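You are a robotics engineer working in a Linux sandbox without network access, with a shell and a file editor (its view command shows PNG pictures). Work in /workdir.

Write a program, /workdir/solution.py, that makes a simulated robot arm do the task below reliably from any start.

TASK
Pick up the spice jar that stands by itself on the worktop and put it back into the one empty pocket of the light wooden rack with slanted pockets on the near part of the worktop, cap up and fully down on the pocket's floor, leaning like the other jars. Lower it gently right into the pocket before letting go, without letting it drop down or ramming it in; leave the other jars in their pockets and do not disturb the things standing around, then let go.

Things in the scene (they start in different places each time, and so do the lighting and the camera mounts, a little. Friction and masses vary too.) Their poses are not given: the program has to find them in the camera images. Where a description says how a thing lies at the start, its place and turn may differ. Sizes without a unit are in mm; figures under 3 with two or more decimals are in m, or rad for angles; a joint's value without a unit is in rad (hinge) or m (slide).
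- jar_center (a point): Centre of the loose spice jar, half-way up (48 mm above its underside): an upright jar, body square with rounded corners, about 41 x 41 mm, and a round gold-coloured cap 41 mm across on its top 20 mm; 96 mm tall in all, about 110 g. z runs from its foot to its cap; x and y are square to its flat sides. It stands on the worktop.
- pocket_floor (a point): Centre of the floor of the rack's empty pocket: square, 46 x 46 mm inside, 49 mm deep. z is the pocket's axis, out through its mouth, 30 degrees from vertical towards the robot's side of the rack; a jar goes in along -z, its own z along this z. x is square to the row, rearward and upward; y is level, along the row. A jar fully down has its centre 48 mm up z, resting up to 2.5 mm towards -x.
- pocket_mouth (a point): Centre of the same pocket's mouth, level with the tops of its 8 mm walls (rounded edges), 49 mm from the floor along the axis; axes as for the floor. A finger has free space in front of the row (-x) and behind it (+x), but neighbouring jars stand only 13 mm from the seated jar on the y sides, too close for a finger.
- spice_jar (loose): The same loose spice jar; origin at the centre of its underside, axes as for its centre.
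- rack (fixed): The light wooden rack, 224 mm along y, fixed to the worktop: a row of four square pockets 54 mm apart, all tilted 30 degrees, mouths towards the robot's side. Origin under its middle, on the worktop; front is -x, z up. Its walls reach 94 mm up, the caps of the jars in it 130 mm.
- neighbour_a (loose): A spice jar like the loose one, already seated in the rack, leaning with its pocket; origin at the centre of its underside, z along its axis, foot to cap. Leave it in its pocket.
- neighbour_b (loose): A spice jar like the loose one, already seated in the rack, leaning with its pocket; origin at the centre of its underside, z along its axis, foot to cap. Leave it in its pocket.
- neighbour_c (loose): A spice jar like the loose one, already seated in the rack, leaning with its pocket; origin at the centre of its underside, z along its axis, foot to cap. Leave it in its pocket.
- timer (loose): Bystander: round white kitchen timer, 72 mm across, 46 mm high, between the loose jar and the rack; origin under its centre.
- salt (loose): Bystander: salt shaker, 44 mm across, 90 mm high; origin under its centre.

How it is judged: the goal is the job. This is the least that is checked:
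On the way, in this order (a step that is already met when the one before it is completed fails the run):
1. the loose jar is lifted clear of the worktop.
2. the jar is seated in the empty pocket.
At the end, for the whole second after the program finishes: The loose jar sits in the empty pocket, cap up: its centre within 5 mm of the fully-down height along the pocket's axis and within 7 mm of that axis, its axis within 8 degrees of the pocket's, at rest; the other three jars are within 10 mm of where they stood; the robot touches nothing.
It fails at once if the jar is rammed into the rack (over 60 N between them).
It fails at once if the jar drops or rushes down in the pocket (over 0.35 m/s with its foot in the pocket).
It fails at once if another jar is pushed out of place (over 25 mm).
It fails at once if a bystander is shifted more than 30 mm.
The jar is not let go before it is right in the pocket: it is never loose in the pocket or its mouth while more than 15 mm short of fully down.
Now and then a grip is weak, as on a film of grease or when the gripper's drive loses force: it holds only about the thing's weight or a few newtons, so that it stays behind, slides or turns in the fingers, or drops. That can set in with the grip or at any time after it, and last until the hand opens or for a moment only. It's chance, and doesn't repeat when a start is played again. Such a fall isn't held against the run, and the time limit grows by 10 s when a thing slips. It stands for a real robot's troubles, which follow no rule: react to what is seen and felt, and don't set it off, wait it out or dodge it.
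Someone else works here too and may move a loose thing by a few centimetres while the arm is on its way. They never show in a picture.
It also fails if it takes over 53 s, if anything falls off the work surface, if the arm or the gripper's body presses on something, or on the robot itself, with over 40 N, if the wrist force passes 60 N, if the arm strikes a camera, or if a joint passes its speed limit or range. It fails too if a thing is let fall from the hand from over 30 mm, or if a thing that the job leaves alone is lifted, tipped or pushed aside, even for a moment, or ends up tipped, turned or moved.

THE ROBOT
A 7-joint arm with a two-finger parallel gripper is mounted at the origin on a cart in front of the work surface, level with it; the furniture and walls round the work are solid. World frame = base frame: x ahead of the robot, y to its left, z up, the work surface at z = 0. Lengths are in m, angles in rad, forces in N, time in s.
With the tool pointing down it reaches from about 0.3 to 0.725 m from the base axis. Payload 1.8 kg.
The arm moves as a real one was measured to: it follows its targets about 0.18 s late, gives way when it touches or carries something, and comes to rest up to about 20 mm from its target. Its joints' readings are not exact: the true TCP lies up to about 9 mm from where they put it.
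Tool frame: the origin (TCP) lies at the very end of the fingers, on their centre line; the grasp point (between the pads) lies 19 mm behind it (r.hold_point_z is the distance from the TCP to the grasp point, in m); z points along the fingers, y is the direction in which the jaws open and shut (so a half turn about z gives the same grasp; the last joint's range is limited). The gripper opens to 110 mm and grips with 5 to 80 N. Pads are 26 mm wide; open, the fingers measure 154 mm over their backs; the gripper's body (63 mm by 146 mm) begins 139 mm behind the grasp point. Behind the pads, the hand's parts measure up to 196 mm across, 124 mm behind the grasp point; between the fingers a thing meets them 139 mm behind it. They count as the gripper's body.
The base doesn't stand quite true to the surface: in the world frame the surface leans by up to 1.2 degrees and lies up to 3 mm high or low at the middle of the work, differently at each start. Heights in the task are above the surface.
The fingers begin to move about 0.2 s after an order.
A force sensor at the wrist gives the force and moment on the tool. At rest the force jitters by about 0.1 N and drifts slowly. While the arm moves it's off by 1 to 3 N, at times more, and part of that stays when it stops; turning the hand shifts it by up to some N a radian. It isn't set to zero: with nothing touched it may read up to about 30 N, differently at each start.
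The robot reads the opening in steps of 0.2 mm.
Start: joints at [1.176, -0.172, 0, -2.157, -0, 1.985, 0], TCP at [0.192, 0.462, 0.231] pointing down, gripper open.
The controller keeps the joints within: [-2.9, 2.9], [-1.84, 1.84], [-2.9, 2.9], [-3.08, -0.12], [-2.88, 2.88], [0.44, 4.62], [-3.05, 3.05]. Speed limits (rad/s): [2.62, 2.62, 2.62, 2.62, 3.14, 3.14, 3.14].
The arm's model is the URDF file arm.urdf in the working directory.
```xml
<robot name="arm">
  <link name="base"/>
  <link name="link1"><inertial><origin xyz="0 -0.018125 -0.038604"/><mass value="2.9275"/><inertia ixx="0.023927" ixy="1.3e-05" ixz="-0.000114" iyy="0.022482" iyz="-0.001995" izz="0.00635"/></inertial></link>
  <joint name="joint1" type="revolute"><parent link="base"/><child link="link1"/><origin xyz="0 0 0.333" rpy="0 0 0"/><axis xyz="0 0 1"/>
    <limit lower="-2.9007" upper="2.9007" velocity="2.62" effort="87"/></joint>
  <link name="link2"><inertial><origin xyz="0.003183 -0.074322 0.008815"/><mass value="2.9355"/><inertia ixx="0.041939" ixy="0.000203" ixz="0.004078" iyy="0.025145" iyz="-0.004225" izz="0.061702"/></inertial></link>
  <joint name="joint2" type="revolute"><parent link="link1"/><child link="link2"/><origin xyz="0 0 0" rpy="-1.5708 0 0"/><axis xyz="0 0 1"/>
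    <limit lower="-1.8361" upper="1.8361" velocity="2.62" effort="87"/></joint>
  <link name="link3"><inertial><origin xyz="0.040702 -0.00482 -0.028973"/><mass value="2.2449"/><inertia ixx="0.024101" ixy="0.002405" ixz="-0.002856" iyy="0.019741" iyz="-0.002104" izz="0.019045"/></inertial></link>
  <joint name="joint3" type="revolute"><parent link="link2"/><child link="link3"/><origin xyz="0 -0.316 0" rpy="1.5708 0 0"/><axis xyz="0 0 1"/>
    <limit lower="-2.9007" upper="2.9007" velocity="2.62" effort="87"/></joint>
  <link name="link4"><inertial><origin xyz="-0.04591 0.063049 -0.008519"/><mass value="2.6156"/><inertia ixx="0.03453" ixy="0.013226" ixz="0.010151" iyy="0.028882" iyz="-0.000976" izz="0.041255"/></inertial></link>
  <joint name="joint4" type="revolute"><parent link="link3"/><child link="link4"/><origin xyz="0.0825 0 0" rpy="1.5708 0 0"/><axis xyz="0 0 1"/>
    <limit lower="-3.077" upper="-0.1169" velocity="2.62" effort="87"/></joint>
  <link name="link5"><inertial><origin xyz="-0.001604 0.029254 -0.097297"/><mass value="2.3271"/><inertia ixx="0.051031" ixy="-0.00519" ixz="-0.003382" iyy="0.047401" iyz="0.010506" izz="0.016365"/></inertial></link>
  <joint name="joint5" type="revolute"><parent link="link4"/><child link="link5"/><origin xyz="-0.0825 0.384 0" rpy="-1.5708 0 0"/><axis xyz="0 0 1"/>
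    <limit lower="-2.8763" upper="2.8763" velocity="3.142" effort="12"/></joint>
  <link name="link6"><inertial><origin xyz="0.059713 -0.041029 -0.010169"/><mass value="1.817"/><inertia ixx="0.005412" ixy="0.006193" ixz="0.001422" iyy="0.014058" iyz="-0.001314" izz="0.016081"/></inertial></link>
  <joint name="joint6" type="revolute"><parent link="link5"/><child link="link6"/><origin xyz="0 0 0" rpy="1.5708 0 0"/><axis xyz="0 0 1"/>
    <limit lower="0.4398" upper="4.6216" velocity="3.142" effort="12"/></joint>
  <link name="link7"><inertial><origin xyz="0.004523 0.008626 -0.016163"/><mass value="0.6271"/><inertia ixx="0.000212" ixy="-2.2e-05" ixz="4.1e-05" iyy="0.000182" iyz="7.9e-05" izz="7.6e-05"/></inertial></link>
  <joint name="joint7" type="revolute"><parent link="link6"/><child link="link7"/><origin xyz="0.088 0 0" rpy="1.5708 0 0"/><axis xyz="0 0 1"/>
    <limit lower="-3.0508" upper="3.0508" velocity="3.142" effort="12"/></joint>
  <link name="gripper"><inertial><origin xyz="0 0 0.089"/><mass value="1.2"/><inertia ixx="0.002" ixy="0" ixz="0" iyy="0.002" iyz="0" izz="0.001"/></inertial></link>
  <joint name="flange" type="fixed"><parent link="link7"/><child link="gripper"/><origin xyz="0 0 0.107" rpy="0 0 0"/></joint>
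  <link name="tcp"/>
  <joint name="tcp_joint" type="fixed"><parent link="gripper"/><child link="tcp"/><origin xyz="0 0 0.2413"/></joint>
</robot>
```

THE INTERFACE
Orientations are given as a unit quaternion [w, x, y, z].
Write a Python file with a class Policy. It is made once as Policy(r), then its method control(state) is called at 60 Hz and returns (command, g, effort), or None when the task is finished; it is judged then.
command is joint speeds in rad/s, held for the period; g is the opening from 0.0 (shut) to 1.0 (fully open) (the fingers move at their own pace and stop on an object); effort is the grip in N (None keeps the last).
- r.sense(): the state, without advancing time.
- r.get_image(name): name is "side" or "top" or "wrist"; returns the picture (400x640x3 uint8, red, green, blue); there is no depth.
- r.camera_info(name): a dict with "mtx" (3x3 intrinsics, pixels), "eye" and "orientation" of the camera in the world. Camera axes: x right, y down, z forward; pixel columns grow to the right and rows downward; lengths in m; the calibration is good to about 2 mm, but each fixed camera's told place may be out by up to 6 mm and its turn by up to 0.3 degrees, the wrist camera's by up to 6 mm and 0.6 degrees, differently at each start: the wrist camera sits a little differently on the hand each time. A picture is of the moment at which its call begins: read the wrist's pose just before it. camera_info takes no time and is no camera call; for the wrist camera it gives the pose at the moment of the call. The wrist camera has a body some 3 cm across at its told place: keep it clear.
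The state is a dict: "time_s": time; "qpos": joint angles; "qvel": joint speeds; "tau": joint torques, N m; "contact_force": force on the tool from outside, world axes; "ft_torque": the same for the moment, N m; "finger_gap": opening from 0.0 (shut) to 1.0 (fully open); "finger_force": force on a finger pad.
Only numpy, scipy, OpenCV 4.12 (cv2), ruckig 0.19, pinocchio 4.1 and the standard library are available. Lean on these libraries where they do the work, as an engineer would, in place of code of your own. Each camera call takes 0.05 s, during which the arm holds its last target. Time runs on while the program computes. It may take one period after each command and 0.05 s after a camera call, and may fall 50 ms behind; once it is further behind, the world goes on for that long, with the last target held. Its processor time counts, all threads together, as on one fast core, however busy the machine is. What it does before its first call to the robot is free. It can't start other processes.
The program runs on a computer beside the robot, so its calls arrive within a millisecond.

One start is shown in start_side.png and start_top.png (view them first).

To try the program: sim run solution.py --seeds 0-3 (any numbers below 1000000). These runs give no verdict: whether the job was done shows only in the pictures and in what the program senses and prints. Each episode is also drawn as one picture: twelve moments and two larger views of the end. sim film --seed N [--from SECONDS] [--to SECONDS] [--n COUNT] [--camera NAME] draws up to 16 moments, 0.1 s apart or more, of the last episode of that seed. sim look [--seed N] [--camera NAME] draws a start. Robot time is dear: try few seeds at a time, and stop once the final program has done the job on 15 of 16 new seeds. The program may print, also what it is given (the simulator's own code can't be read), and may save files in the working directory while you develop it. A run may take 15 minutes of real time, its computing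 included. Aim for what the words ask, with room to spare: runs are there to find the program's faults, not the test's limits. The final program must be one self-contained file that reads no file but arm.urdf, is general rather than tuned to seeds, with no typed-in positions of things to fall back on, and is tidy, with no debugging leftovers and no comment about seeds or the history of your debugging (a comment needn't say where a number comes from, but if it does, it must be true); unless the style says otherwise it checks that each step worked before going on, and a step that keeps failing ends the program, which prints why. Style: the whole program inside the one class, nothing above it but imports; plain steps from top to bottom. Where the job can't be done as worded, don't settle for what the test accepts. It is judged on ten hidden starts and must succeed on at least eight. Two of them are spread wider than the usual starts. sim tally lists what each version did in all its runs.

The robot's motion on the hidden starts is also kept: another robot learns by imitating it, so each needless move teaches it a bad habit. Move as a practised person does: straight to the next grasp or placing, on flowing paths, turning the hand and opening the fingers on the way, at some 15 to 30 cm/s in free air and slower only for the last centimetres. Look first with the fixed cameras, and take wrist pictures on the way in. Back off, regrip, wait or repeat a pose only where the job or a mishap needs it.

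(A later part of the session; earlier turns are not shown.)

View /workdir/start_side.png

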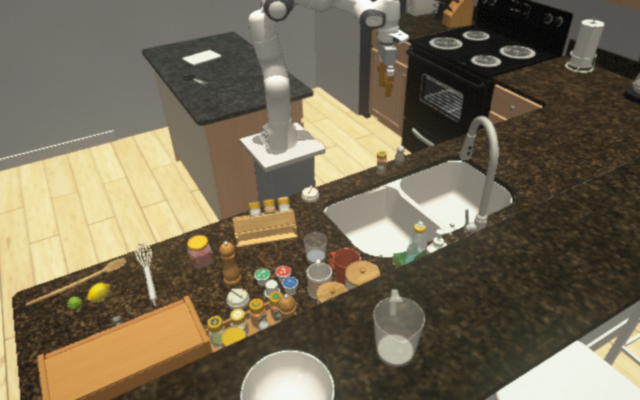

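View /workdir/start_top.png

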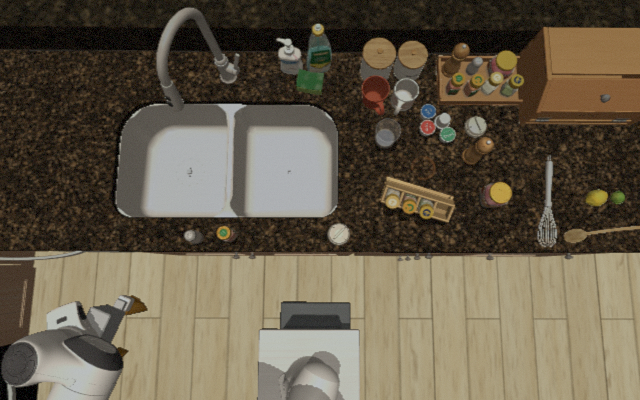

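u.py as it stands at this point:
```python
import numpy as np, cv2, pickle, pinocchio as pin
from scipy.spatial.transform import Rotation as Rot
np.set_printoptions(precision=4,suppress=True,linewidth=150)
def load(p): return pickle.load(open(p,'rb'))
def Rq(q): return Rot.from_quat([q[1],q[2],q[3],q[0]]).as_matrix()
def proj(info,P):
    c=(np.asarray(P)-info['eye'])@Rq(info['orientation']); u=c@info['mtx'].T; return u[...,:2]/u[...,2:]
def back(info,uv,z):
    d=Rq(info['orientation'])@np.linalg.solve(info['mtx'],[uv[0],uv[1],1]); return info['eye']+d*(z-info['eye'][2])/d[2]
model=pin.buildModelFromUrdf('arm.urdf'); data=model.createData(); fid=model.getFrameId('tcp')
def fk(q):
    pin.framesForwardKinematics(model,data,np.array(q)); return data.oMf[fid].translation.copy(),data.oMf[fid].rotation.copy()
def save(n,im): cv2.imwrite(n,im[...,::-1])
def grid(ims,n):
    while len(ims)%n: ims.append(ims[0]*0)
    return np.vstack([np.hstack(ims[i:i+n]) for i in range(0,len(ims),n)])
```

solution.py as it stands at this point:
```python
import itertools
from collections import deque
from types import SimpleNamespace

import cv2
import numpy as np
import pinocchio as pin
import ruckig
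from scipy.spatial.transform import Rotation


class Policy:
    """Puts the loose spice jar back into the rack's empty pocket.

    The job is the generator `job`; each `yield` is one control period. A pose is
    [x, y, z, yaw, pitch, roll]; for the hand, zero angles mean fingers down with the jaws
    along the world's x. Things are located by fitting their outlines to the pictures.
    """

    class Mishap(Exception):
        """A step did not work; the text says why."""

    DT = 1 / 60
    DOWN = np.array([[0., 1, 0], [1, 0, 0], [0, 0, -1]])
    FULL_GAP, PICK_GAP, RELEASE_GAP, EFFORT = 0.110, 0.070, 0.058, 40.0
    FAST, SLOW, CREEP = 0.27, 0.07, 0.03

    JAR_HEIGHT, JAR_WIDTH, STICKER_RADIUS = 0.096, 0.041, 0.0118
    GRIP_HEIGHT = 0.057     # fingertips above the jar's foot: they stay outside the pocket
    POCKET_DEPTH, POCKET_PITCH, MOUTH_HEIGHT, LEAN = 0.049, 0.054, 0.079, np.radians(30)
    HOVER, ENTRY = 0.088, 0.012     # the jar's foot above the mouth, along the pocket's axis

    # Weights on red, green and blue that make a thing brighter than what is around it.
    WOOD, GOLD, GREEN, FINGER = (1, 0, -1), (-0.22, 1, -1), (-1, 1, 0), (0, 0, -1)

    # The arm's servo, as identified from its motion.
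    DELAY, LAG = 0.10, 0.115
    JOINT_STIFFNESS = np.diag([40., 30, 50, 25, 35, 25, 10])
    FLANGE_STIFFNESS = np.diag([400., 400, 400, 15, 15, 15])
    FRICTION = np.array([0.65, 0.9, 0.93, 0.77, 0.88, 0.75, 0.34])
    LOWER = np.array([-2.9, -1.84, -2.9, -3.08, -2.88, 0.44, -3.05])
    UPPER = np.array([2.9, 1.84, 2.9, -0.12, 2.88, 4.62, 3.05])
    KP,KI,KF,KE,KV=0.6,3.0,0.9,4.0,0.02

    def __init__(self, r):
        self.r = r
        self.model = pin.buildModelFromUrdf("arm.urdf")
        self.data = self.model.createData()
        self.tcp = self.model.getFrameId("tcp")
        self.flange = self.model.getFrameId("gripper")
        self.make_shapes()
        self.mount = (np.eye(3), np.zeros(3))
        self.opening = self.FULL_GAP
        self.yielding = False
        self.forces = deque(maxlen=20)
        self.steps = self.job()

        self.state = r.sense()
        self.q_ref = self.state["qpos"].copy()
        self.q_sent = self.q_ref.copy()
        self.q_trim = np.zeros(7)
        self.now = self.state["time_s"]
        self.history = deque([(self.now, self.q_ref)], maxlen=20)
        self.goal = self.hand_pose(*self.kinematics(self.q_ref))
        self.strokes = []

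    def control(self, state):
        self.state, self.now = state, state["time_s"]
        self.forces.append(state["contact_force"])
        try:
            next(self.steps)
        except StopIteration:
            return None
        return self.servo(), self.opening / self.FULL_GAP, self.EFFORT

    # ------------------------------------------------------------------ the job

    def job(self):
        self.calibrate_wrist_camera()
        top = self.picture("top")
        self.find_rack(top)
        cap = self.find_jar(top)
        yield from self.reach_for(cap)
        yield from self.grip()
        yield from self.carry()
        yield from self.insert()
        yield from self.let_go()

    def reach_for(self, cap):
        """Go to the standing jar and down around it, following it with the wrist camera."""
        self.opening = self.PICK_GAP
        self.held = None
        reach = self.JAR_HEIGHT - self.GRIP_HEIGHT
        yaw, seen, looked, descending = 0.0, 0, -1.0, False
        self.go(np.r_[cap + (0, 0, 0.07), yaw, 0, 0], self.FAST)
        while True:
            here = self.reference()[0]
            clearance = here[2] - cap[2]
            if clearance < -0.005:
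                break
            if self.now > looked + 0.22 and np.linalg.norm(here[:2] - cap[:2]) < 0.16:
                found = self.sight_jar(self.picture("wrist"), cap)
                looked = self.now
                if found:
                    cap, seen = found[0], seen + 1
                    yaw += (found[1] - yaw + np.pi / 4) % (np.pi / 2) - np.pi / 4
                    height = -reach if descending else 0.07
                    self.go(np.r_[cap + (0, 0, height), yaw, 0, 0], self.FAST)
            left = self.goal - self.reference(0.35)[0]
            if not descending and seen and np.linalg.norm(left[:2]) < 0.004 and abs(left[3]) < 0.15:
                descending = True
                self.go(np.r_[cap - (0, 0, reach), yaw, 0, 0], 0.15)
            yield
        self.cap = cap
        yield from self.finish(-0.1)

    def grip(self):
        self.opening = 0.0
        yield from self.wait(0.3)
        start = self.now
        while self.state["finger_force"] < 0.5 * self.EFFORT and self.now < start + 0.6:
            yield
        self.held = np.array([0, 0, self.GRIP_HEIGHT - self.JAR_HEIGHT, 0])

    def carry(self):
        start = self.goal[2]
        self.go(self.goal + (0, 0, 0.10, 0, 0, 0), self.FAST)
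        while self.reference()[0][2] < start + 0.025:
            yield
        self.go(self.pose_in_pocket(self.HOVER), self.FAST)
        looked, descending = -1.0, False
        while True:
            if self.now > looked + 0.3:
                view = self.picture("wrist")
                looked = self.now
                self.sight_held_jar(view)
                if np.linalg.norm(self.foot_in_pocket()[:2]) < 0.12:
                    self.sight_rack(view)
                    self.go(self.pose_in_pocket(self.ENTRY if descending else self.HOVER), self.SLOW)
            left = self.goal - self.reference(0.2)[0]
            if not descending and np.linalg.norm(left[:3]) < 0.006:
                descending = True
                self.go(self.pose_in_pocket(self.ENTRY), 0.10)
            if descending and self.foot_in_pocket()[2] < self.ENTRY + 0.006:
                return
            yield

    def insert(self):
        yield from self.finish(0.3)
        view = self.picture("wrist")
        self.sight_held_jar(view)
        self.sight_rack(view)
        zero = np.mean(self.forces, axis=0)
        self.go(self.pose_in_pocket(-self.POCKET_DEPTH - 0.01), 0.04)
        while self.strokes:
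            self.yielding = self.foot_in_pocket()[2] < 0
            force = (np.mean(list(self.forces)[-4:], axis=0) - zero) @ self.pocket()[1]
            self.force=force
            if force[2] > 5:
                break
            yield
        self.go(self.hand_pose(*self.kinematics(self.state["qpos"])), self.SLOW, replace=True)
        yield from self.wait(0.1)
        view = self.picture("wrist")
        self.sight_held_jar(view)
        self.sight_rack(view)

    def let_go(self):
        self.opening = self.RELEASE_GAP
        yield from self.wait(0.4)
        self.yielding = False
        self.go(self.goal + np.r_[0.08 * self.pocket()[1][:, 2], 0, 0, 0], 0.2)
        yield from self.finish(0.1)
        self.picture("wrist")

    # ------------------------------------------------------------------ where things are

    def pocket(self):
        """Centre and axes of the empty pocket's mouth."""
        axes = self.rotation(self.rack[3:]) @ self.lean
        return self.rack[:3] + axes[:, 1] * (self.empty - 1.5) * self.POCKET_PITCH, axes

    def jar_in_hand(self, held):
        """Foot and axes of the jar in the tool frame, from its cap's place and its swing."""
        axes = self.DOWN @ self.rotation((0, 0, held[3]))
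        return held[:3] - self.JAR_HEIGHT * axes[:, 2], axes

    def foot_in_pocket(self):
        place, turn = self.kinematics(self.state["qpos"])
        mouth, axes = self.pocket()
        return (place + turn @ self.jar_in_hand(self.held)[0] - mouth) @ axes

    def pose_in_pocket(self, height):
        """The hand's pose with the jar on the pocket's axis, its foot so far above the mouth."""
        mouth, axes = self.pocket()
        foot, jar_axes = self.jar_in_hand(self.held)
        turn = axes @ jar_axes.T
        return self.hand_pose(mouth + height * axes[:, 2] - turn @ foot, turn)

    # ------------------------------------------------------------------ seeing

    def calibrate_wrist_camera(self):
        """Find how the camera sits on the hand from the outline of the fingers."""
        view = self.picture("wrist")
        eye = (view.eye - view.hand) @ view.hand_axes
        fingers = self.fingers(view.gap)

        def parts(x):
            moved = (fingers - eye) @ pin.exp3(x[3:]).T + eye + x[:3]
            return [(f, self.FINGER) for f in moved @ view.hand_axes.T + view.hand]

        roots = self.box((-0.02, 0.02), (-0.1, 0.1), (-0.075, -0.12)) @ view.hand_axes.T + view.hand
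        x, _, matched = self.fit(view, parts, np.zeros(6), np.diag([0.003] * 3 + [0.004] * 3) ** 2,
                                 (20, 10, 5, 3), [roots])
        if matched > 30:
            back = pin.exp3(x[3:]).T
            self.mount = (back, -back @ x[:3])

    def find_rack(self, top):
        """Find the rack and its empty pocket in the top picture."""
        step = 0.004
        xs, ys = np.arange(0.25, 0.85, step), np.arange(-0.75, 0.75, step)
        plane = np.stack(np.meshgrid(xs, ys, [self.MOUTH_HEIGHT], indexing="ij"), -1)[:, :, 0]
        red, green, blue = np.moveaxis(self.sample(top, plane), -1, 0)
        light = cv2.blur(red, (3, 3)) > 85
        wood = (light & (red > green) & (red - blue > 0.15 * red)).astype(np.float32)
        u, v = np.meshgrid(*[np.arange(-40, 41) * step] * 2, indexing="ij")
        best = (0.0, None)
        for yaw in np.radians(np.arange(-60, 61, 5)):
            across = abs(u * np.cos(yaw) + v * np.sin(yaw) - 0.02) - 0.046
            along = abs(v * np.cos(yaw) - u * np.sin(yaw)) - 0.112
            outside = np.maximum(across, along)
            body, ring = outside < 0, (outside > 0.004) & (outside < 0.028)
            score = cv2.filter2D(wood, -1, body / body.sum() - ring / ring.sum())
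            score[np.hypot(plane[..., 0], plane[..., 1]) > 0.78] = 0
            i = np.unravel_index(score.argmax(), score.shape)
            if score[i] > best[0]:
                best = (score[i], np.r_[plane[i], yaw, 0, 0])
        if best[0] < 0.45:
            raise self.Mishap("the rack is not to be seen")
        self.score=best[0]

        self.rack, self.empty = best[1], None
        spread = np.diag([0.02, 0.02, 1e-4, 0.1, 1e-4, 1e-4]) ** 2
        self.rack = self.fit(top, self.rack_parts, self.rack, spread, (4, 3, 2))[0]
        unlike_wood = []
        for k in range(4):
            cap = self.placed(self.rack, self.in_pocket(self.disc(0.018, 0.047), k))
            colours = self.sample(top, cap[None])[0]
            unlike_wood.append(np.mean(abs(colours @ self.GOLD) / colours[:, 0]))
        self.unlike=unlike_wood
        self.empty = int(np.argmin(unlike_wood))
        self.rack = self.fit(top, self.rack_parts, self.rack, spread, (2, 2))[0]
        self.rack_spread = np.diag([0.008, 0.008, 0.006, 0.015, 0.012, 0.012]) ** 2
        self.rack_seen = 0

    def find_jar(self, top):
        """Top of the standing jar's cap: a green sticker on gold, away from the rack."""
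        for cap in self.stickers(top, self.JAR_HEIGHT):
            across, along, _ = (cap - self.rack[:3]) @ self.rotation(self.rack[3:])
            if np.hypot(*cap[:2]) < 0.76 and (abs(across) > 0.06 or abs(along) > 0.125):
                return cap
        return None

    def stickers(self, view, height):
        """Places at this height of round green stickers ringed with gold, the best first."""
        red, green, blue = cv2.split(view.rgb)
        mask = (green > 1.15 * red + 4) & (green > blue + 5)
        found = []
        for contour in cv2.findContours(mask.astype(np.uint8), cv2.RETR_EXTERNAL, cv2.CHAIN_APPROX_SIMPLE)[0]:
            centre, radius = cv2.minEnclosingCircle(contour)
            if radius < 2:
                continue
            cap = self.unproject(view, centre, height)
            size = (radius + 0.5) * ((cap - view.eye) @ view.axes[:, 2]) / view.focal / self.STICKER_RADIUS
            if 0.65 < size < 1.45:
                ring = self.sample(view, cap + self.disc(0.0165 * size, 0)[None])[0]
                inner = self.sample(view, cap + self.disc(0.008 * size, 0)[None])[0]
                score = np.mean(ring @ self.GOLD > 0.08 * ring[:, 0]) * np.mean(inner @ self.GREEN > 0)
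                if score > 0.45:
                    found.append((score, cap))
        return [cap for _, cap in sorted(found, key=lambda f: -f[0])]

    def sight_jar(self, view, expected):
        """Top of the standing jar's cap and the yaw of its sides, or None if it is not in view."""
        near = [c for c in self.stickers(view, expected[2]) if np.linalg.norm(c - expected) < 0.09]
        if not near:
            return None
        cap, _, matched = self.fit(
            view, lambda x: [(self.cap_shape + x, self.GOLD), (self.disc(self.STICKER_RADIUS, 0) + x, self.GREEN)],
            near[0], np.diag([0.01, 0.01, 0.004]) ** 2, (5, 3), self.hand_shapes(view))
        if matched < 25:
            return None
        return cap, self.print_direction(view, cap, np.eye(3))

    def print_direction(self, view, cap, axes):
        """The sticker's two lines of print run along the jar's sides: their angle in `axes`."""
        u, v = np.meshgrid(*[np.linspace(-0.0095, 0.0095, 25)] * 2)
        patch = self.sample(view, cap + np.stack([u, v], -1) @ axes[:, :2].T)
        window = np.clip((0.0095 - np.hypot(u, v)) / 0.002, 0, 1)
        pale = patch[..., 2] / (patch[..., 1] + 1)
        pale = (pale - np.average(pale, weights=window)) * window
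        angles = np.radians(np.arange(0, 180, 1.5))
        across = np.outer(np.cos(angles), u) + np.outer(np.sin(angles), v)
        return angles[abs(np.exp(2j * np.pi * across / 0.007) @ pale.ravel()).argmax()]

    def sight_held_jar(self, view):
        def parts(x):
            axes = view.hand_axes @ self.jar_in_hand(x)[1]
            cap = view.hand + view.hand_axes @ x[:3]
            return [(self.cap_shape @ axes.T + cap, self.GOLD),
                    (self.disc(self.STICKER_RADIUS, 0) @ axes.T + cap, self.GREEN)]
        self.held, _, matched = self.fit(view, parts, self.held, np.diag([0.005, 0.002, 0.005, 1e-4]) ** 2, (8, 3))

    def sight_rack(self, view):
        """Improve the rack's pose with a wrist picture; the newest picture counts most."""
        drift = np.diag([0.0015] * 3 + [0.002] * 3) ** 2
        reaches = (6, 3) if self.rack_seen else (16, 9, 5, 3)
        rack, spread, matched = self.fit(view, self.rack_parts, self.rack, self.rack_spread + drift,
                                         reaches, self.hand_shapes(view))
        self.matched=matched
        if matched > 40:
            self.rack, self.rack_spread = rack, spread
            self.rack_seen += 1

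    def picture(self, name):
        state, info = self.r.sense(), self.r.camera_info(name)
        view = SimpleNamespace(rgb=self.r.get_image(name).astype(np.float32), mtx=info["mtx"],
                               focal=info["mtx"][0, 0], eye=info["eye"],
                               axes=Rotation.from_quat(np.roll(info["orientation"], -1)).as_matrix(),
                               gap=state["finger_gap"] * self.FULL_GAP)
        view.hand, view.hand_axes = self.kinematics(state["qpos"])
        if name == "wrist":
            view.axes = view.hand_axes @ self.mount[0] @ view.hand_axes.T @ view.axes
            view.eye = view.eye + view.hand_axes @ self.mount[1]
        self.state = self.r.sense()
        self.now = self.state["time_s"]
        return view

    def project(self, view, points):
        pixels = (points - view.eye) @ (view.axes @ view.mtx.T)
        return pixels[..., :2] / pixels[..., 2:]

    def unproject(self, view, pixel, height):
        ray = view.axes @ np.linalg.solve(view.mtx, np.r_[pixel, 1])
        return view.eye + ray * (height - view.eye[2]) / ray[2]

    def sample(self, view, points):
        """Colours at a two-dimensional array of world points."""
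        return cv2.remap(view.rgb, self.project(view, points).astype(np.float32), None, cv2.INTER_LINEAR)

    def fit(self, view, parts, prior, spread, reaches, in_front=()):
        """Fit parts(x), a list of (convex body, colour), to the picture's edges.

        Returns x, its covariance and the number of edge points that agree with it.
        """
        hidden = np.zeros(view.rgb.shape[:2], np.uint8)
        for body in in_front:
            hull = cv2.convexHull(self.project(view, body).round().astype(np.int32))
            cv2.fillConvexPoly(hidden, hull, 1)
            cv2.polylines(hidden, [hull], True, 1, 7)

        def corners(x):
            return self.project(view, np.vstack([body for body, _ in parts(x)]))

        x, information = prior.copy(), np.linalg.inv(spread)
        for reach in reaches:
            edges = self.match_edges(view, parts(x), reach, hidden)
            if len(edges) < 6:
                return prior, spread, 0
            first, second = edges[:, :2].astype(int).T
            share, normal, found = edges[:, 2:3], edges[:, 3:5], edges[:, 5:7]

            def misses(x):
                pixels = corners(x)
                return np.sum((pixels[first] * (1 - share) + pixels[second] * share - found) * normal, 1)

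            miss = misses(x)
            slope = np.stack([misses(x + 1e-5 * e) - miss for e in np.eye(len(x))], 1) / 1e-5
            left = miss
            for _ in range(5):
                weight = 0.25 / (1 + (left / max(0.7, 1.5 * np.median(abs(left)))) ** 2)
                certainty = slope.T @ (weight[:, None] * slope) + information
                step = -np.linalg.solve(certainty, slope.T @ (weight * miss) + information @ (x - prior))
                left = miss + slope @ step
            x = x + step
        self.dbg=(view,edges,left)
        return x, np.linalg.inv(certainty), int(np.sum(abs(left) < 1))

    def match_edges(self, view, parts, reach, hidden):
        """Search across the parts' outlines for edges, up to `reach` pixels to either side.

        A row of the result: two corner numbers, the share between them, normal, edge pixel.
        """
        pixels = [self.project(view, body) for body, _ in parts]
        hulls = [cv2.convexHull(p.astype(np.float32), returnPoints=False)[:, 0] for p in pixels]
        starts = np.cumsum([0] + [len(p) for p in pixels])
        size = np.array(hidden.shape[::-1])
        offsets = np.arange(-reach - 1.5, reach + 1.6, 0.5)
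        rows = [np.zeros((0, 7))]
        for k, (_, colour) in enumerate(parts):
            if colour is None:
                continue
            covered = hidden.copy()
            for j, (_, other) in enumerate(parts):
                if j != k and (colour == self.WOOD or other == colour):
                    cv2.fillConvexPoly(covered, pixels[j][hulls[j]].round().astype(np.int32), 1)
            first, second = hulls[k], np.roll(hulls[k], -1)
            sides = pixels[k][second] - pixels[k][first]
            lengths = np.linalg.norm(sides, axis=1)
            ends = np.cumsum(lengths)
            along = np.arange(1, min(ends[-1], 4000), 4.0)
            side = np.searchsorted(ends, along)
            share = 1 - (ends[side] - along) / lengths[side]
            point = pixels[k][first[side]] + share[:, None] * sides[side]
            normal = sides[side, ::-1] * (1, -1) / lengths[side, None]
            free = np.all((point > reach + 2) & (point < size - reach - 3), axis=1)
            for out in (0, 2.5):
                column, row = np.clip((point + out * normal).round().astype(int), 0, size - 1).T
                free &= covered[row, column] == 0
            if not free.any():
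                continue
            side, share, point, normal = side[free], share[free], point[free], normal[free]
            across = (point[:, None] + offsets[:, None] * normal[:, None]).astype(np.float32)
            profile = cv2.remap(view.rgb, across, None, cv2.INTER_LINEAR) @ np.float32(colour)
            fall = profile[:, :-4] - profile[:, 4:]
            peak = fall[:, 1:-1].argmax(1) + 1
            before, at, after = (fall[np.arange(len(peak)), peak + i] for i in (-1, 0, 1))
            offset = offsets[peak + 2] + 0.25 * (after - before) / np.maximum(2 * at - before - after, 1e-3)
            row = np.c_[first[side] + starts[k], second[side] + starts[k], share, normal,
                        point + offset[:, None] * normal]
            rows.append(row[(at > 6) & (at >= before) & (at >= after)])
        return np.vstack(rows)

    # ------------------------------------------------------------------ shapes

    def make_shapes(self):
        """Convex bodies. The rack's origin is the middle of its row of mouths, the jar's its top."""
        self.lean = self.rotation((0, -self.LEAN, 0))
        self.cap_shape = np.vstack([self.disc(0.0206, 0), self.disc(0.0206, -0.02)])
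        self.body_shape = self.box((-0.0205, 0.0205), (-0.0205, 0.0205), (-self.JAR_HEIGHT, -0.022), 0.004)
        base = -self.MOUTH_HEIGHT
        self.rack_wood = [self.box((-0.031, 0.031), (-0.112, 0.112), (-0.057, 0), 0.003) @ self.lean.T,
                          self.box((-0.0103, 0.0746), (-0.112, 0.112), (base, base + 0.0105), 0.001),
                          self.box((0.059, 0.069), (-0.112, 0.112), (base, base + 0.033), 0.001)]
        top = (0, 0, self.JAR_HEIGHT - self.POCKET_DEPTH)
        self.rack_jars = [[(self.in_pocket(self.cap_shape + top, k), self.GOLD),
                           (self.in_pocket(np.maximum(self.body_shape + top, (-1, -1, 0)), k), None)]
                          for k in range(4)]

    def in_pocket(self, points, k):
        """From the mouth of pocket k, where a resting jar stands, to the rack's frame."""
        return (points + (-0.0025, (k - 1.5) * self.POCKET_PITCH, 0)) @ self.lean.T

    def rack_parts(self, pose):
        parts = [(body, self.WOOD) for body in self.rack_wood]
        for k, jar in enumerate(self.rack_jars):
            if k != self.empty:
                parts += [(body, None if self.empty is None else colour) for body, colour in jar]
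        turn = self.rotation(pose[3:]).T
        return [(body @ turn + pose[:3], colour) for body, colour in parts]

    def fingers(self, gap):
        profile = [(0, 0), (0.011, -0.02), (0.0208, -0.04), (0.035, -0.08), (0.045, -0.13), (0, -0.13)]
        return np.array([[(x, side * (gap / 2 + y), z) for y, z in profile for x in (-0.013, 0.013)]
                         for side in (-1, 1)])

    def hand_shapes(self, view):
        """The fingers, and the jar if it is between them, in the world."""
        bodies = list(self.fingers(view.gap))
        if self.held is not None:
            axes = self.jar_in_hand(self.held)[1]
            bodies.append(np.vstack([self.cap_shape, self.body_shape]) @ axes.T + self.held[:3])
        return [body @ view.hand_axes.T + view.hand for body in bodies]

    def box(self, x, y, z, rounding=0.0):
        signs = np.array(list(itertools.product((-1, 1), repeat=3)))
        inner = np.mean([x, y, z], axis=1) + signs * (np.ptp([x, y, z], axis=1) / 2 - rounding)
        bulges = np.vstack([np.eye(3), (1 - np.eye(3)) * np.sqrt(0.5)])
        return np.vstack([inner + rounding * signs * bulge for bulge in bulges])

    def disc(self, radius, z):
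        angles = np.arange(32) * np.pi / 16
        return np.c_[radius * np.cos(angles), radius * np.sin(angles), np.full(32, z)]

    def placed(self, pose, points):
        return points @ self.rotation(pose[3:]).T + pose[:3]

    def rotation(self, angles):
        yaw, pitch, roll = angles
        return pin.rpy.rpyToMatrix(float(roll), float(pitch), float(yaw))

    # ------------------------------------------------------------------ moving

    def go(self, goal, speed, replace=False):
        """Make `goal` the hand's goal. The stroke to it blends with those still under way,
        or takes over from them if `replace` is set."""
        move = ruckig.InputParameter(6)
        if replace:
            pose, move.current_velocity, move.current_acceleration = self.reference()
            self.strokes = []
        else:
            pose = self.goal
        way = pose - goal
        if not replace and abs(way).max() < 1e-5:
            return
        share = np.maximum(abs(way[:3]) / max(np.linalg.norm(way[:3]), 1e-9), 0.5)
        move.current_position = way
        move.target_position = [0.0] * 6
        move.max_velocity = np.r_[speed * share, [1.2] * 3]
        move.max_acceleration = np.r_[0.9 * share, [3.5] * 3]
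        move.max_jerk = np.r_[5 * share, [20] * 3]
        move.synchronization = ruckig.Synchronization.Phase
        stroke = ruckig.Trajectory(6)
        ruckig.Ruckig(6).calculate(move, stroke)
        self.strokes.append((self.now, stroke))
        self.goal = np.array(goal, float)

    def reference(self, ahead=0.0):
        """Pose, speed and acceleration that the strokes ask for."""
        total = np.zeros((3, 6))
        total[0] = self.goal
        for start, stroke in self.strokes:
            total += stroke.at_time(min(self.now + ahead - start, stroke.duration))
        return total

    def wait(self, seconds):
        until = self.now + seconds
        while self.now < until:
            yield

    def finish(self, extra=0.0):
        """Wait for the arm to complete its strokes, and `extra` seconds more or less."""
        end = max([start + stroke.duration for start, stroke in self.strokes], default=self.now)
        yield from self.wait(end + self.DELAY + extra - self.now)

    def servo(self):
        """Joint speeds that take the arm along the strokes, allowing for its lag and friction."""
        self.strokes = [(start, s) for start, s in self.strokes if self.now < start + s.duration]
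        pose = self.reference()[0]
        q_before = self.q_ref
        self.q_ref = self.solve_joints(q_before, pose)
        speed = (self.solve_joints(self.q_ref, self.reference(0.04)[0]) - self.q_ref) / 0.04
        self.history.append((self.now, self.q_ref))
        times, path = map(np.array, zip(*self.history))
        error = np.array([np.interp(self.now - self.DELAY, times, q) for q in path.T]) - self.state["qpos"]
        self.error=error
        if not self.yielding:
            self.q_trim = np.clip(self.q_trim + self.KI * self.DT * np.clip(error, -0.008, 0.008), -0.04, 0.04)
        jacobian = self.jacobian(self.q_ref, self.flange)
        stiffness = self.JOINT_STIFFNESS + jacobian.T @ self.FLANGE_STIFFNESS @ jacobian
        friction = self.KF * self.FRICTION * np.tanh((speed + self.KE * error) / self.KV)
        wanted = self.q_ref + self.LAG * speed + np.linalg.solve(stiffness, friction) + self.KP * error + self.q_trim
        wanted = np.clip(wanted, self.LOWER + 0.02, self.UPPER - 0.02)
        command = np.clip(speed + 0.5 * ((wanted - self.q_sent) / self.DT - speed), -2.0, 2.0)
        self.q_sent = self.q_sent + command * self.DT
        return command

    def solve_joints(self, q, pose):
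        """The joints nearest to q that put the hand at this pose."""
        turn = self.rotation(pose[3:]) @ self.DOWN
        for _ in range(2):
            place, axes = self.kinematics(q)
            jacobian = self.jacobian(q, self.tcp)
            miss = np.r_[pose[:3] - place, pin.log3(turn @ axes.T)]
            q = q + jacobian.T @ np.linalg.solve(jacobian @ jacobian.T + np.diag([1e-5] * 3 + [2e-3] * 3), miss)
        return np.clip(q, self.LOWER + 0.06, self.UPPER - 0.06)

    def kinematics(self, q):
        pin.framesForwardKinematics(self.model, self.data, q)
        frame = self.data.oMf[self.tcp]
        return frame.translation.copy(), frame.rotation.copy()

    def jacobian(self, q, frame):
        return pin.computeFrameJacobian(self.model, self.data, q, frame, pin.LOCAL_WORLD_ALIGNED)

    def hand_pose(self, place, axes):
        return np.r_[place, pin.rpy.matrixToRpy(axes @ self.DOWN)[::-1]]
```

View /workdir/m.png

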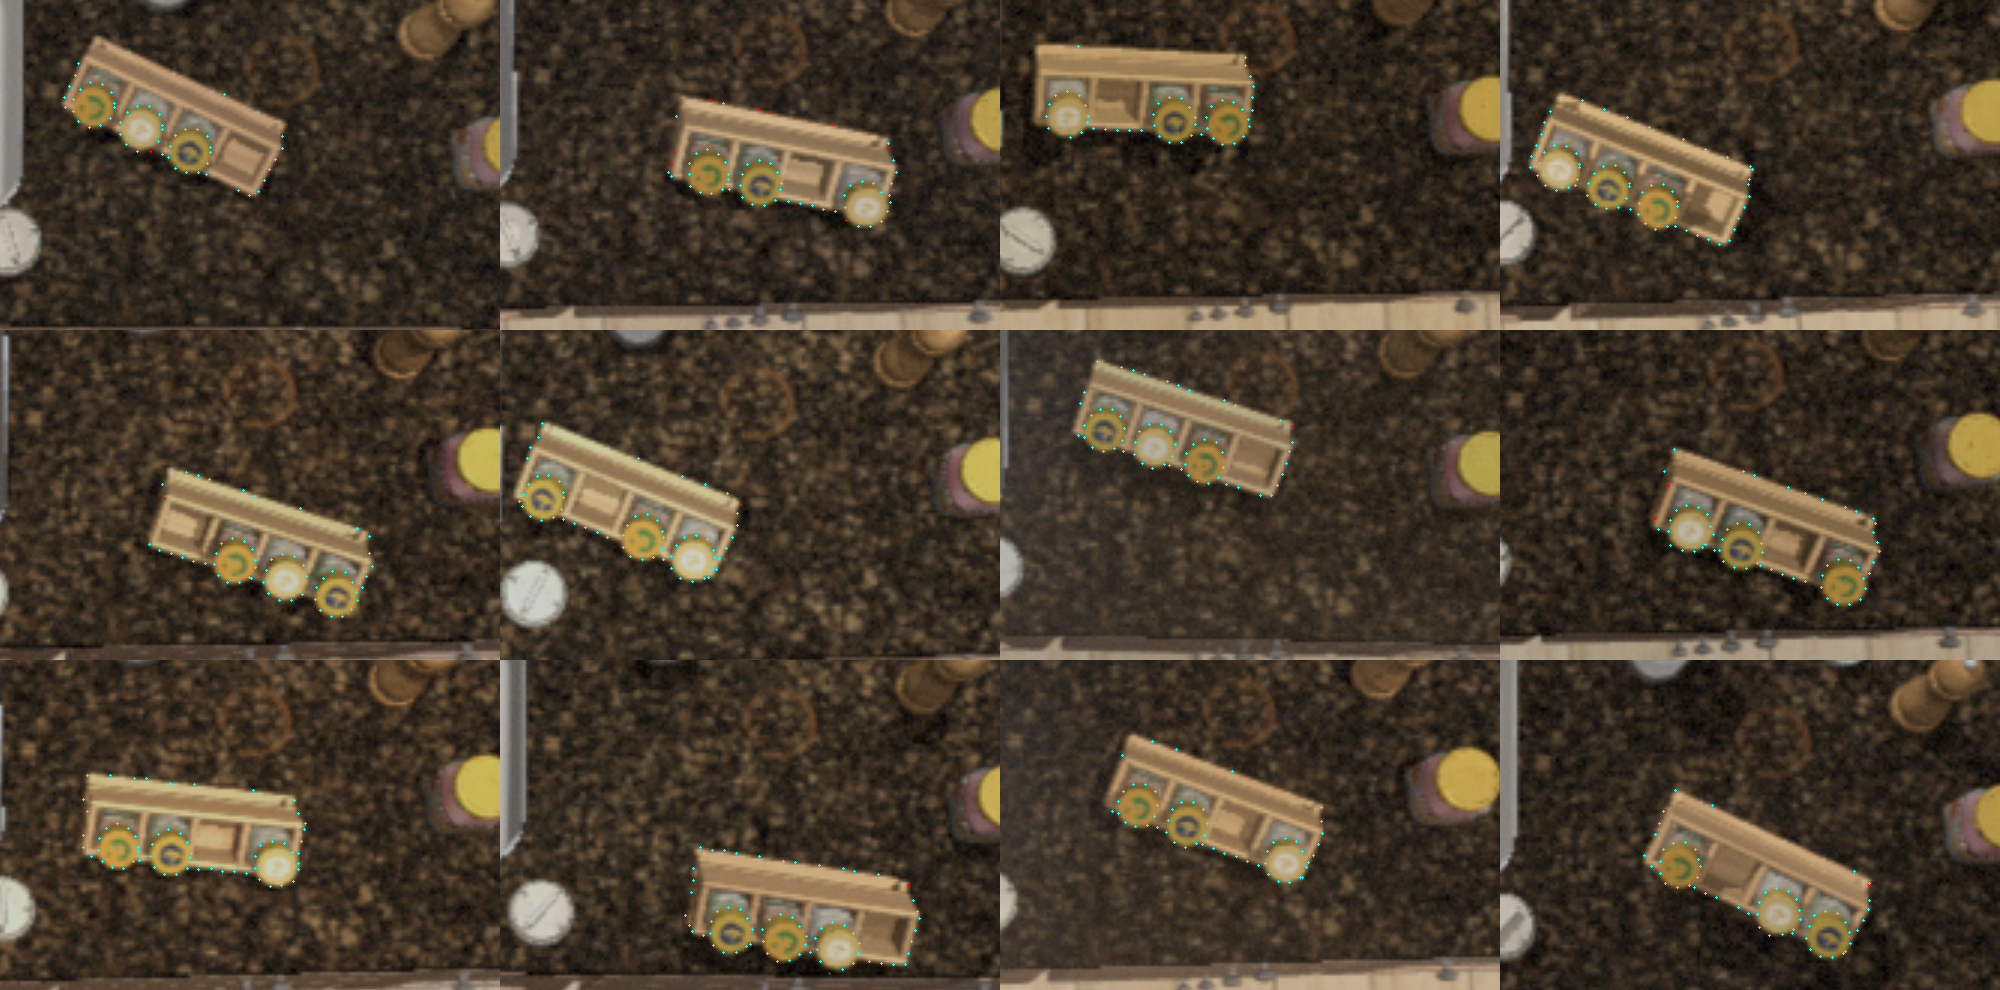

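```bash
cd /workdir; python3 - <<'E'
s=open('solution.py').read()
s=s.replace('''        speed = (self.solve_joints(self.q_ref, self.reference(0.04)[0]) - self.q_ref) / 0.04
''','''        q_next = self.solve_joints(self.q_ref, self.reference(0.04)[0])
        q_later = self.solve_joints(q_next, self.reference(0.08)[0])
        speed = (q_next - self.q_ref) / 0.04
        acceleration = (q_later - 2 * q_next + self.q_ref) / 0.04 ** 2
''')
s=s.replace('''        q_before = self.q_ref
        self.q_ref = self.solve_joints(q_before, pose)''','''        self.q_ref = self.solve_joints(self.q_ref, pose)''')
s=s.replace('''        wanted = self.q_ref + self.LAG * speed + np.linalg.solve(stiffness, friction) + self.KP * error + self.q_trim
''','''        damping = self.JOINT_DAMPING + jacobian.T @ self.FLANGE_DAMPING @ jacobian
        inertia = pin.crba(self.model, self.data, self.q_ref) + self.ROTOR_INERTIA
        torque = self.KM*inertia @ acceleration + self.KD*damping @ speed + friction
        wanted = self.q_ref + np.linalg.solve(stiffness, torque) + self.KP * error + self.q_trim
''')
s=s.replace('''    DELAY, LAG = 0.10, 0.115
''','''    DELAY = 0.10
    JOINT_DAMPING = np.diag([4., 6, 5, 5, 3, 2, 1])
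    FLANGE_DAMPING = np.diag([37., 37, 37, 2, 2, 2])
    ROTOR_INERTIA = np.diag([0.15, 0.1, 0.1, 0.12, 0.06, 0.04, 0.035])
    KM=KD=1
''').replace("KP,KI,KF,KE,KV=0.6,3.0,0.9,4.0,0.02","KP,KI,KF,KE,KV=0.2,1.5,0.9,4.0,0.02").replace("0.096, 0.041, 0.0118","0.096, 0.041, 0.0124")
open('solution.py','w').write(s)
E
python3 -c "
from u import *
M=pin.crba(model,data,np.ones(7));print(abs(M-M.T).max())"
OMP_NUM_THREADS=1 python3 tune.py "[{},{'KP':0.},{'KP':.4},{'KI':.7},{'KI':2.5},{'KF':.6},{'KE':0},{'KE':8},{'KE':14},{'KV':.05},{'KV':.01},{'KM':.7},{'KD':1.15},{'KD':.85},{'DELAY':.09},{'DELAY':.115}]"
```

```text
0.0
{} [6.81 6.3  3.07 4.67 2.38 1.24 1.01] [7.59 7.75 3.76 5.88 2.81 1.4  1.01]
{'KP': 0.0} [8.04 6.87 3.73 5.17 2.73 1.34 1.01] [9.66 8.63 5.02 6.52 3.37 1.44 1.01]
{'KP': 0.4} [6.34 5.81 2.92 4.29 2.44 1.19 1.01] [6.63 7.02 3.46 5.39 2.89 1.42 1.01]
{'KI': 0.7} [6.85 4.93 3.12 3.71 2.41 1.62 1.01] [7.45 6.16 3.96 4.49 3.29 2.4  1.01]
{'KI': 2.5} [6.51 6.83 2.   5.31 2.09 0.88 1.01] [6.81 8.22 2.4  6.49 2.16 1.01 1.01]
{'KF': 0.6} [9.54 8.31 4.23 5.08 2.35 1.48 1.01] [11.01  9.67  5.49  6.67  3.07  1.92  1.01]
{'KE': 0} [7.14 6.33 2.85 4.48 2.58 1.27 1.01] [8.23 7.81 3.61 5.53 3.09 1.54 1.01]
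{'KE': 8} [6.69 6.31 2.95 4.69 2.38 1.26 1.01] [7.11 7.72 3.62 5.81 3.04 1.46 1.01]
{'KE': 14} [6.65 6.48 2.77 4.48 2.39 1.3  1.01] [6.94 7.77 3.56 5.19 2.84 1.55 1.01]
{'KV': 0.05} [7.39 6.99 3.03 4.34 2.51 1.15 1.01] [8.77 8.31 3.83 5.34 2.89 1.7  1.02]
{'KV': 0.01} [6.79 6.14 3.01 4.71 2.27 1.27 1.01] [7.21 7.6  3.6  6.02 2.51 1.4  1.01]
{'KM': 0.7} [8.66 7.06 3.68 6.1  2.44 1.22 1.01] [9.04 8.5  4.27 7.79 2.85 1.37 1.01]
{'KD': 1.15} [4.55 3.68 1.74 2.48 1.77 0.81 1.01] [6.   4.98 2.36 2.91 1.84 1.04 1.01]
{'KD': 0.85} [9.9  8.71 4.52 7.04 4.   2.3  1.01] [10.37 10.3   4.97  8.69  4.86  3.06  1.01]
{'DELAY': 0.09} [9.08 7.97 3.99 6.36 3.42 1.81 1.01] [9.66 9.55 4.91 8.34 4.58 2.25 1.02]
{'DELAY': 0.115} [4.28 3.69 1.89 2.29 1.59 0.77 1.01] [6.06 4.92 2.39 2.57 2.13 1.1  1.01]
```

```bash
cd /workdir; sed -i 's/    DELAY = 0.10/    DELAY = 0.12/; s/KP,KI,KF,KE,KV=0.2,1.5,0.9,4.0,0.02/KP,KI,KF,KE,KV=0.3,2.0,1.0,6.0,0.02/' solution.py
OMP_NUM_THREADS=1 python3 tune.py "[{},{'KP':0.1},{'KP':.5},{'KI':1},{'KI':3},{'KE':14},{'KM':1.2},{'DELAY':.135}]"
cat > dbg_tail.py <<'E'

import pickle as _pk, time as _tm
_Base=Policy
class Policy(_Base):
    def __init__(s,r):
        s.log=[]; s.pics=[]; s.ev=[]; super().__init__(r)
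        s.key='%d'%abs(s.state['contact_force'][0]*1000)
        for n in 'sight_jar sight_held_jar sight_rack find_jar'.split(): s.wrap(n)
        for n in 'reach_for grip carry insert let_go set_down stand_up look_for_jar back_out'.split():
            if hasattr(s,n): s.wrapg(n)
    def wrapg(s,n):
        f=getattr(s,n)
        def g(*a,**k):
            s.ev.append((s.now,n,None)); s.phase=n; return (yield from f(*a,**k))
        setattr(s,n,g)
    def wrap(s,n):
        f=getattr(s,n)
        def g(*a,**k):
            t=_tm.process_time(); o=f(*a,**k); h=getattr(s,'held',None)
            s.ev.append((s.now,n,dict(out=o,cpu=_tm.process_time()-t,held=None if h is None else h.copy(),rack=s.rack.copy(),foot=None if h is None else s.foot_in_pocket(),pic=len(s.pics)-1))); return o
        setattr(s,n,g)
    def picture(s,n):
        v=super().picture(n); d=dict(vars(v)); d['rgb']=d['rgb'].astype('u1'); d['name']=n; d['t']=s.now; s.pics.append(d); return v
    def control(s,st):
        try: o=super().control(st)
        except Exception:
            s.dump(); raise
        h=getattr(s,'held',None)
        s.log.append(dict(st,ref=s.q_ref.copy(),sent=s.q_sent.copy(),cmd=None if o is None else o[0],now=s.now,phase=getattr(s,'phase',''),foot=None if h is None else s.foot_in_pocket(),opening=s.opening))
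        if o is None or (s.now>50 and not hasattr(s,'dumped')): s.dump(); s.dumped=1
        return o
    def dump(s):
        print('key',s.key,'empty',s.empty,' '.join('%s@%.1f'%(n,t) for t,n,d in s.ev if d is None))
        _pk.dump(dict(log=s.log,pics=s.pics,ev=s.ev,empty=s.empty,mount=s.mount),open(f'd/r{s.key}.pkl','wb'))
E
cat > show.py <<'E'
from u import *
import sys
d=load(f'd/r{sys.argv[1]}.pkl'); mode=sys.argv[2]
if 'e' in mode:
  for t,n,e in d['ev']:
    if e is None: print('%.2f'%t,'==',n); continue
    s=''
    if n=='sight_jar' and e['out']: s=f"{(e['out'][0]*1e3).round(1)} {np.degrees(e['out'][1]):.1f}"
    elif n=='sight_held_jar' and e['held'] is not None: s=f"{(e['held']*1e3).round(1)} {e['out']}"
    elif n=='sight_rack': s=f"{(e['rack']*1e3).round(1)} foot {None if e['foot'] is None else (e['foot']*1e3).round(1)}"
    else: s=e['out']
    print('%.2f'%t,e['pic'],n,s,'%.3f'%e['cpu'])
if 'l' in mode:
  L=d['log']; T=np.array([l['now'] for l in L]); Q=np.array([l['ref'] for l in L]); a,b,st=map(float,sys.argv[3:6])
  for l in L[::int(st)]:
    if a<=l['time_s']<=b:
        p,R=fk(l['qpos']); r,_=fk([np.interp(l['time_s']-.12,T,q) for q in Q.T])
        print('%.2f'%l['time_s'],l['phase'][:5],(p*1e3).round(0),'e',((p-r)@R*1e3).round(1),'F',((l['contact_force']-L[0]['contact_force'])@R).round(1),'%.1f %.1f'%(l['finger_gap']*110,l['finger_force']),'' if l['foot'] is None else (l['foot']*1e3).round(1))
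if 'p' in mode:
    idx=eval(sys.argv[3]); save('m.png',grid([d['pics'][i]['rgb'] for i in idx],3))
if 'z' in mode:
    idx=eval(sys.argv[3]); save('m.png',grid([cv2.resize(d['pics'][i]['rgb'][120:380,230:410],None,fx=2.5,fy=2.5,interpolation=cv2.INTER_CUBIC) for i in idx],4))
E
cat solution.py dbg_tail.py > dbg.py; sim run dbg.py --seeds 0-1
```

```text
{} [3.45 2.67 1.65 2.19 1.37 0.57 1.01] [4.77 3.15 1.87 2.72 1.83 0.72 1.01]
{'KP': 0.1} [3.73 2.74 1.55 2.07 1.37 0.6  1.  ] [5.5  3.33 1.75 2.57 1.74 0.74 1.01]
{'KP': 0.5} [3.46 2.69 1.9  2.24 1.43 0.62 1.01] [4.04 3.26 2.04 2.7  1.89 0.78 1.01]
{'KI': 1} [3.37 2.67 1.63 2.11 1.35 0.7  1.01] [4.32 3.01 1.96 2.75 1.97 1.   1.01]
{'KI': 3} [3.43 2.58 1.75 2.27 1.38 0.58 1.01] [4.65 3.18 1.87 2.84 1.81 0.72 1.01]
{'KE': 14} [3.53 2.69 1.45 2.18 1.58 0.74 1.01] [4.12 3.2  1.59 2.67 2.2  1.13 1.01]
{'KM': 1.2} [4.52 3.53 2.23 3.22 1.32 0.6  1.01] [5.59 4.38 2.37 3.72 1.92 0.78 1.01]
{'DELAY': 0.135} [5.35 3.98 2.76 4.3  1.68 0.66 1.01] [6.42 4.97 3.12 5.09 2.99 0.75 1.01]
seed 0: ran (11.93 s, 0.12 s of it while the program computed)
  peaks (forces smoothed over 0.04 s; joint_speed as a share of its limit): {'wrist_N': 16.58, 'joint_speed': 0.77}
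  printed:
    key 6853 empty 0 reach_for@0.1 grip@3.5 carry@3.8 insert@6.7 let_go@9.2
seed 1: ran (11.8 s, 0.22 s of it while the program computed)
  peaks (forces smoothed over 0.04 s; joint_speed as a share of its limit): {'wrist_N': 32.91, 'joint_speed': 0.66}
  printed:
    key 1977 empty 2 reach_for@0.1 grip@3.5 carry@3.8 insert@6.4 let_go@8.9
seed 0 drawn, picture: /workdir/pics/film_16_0.png
seed 1 drawn, picture: /workdir/pics/film_16_1.png
2 run
```

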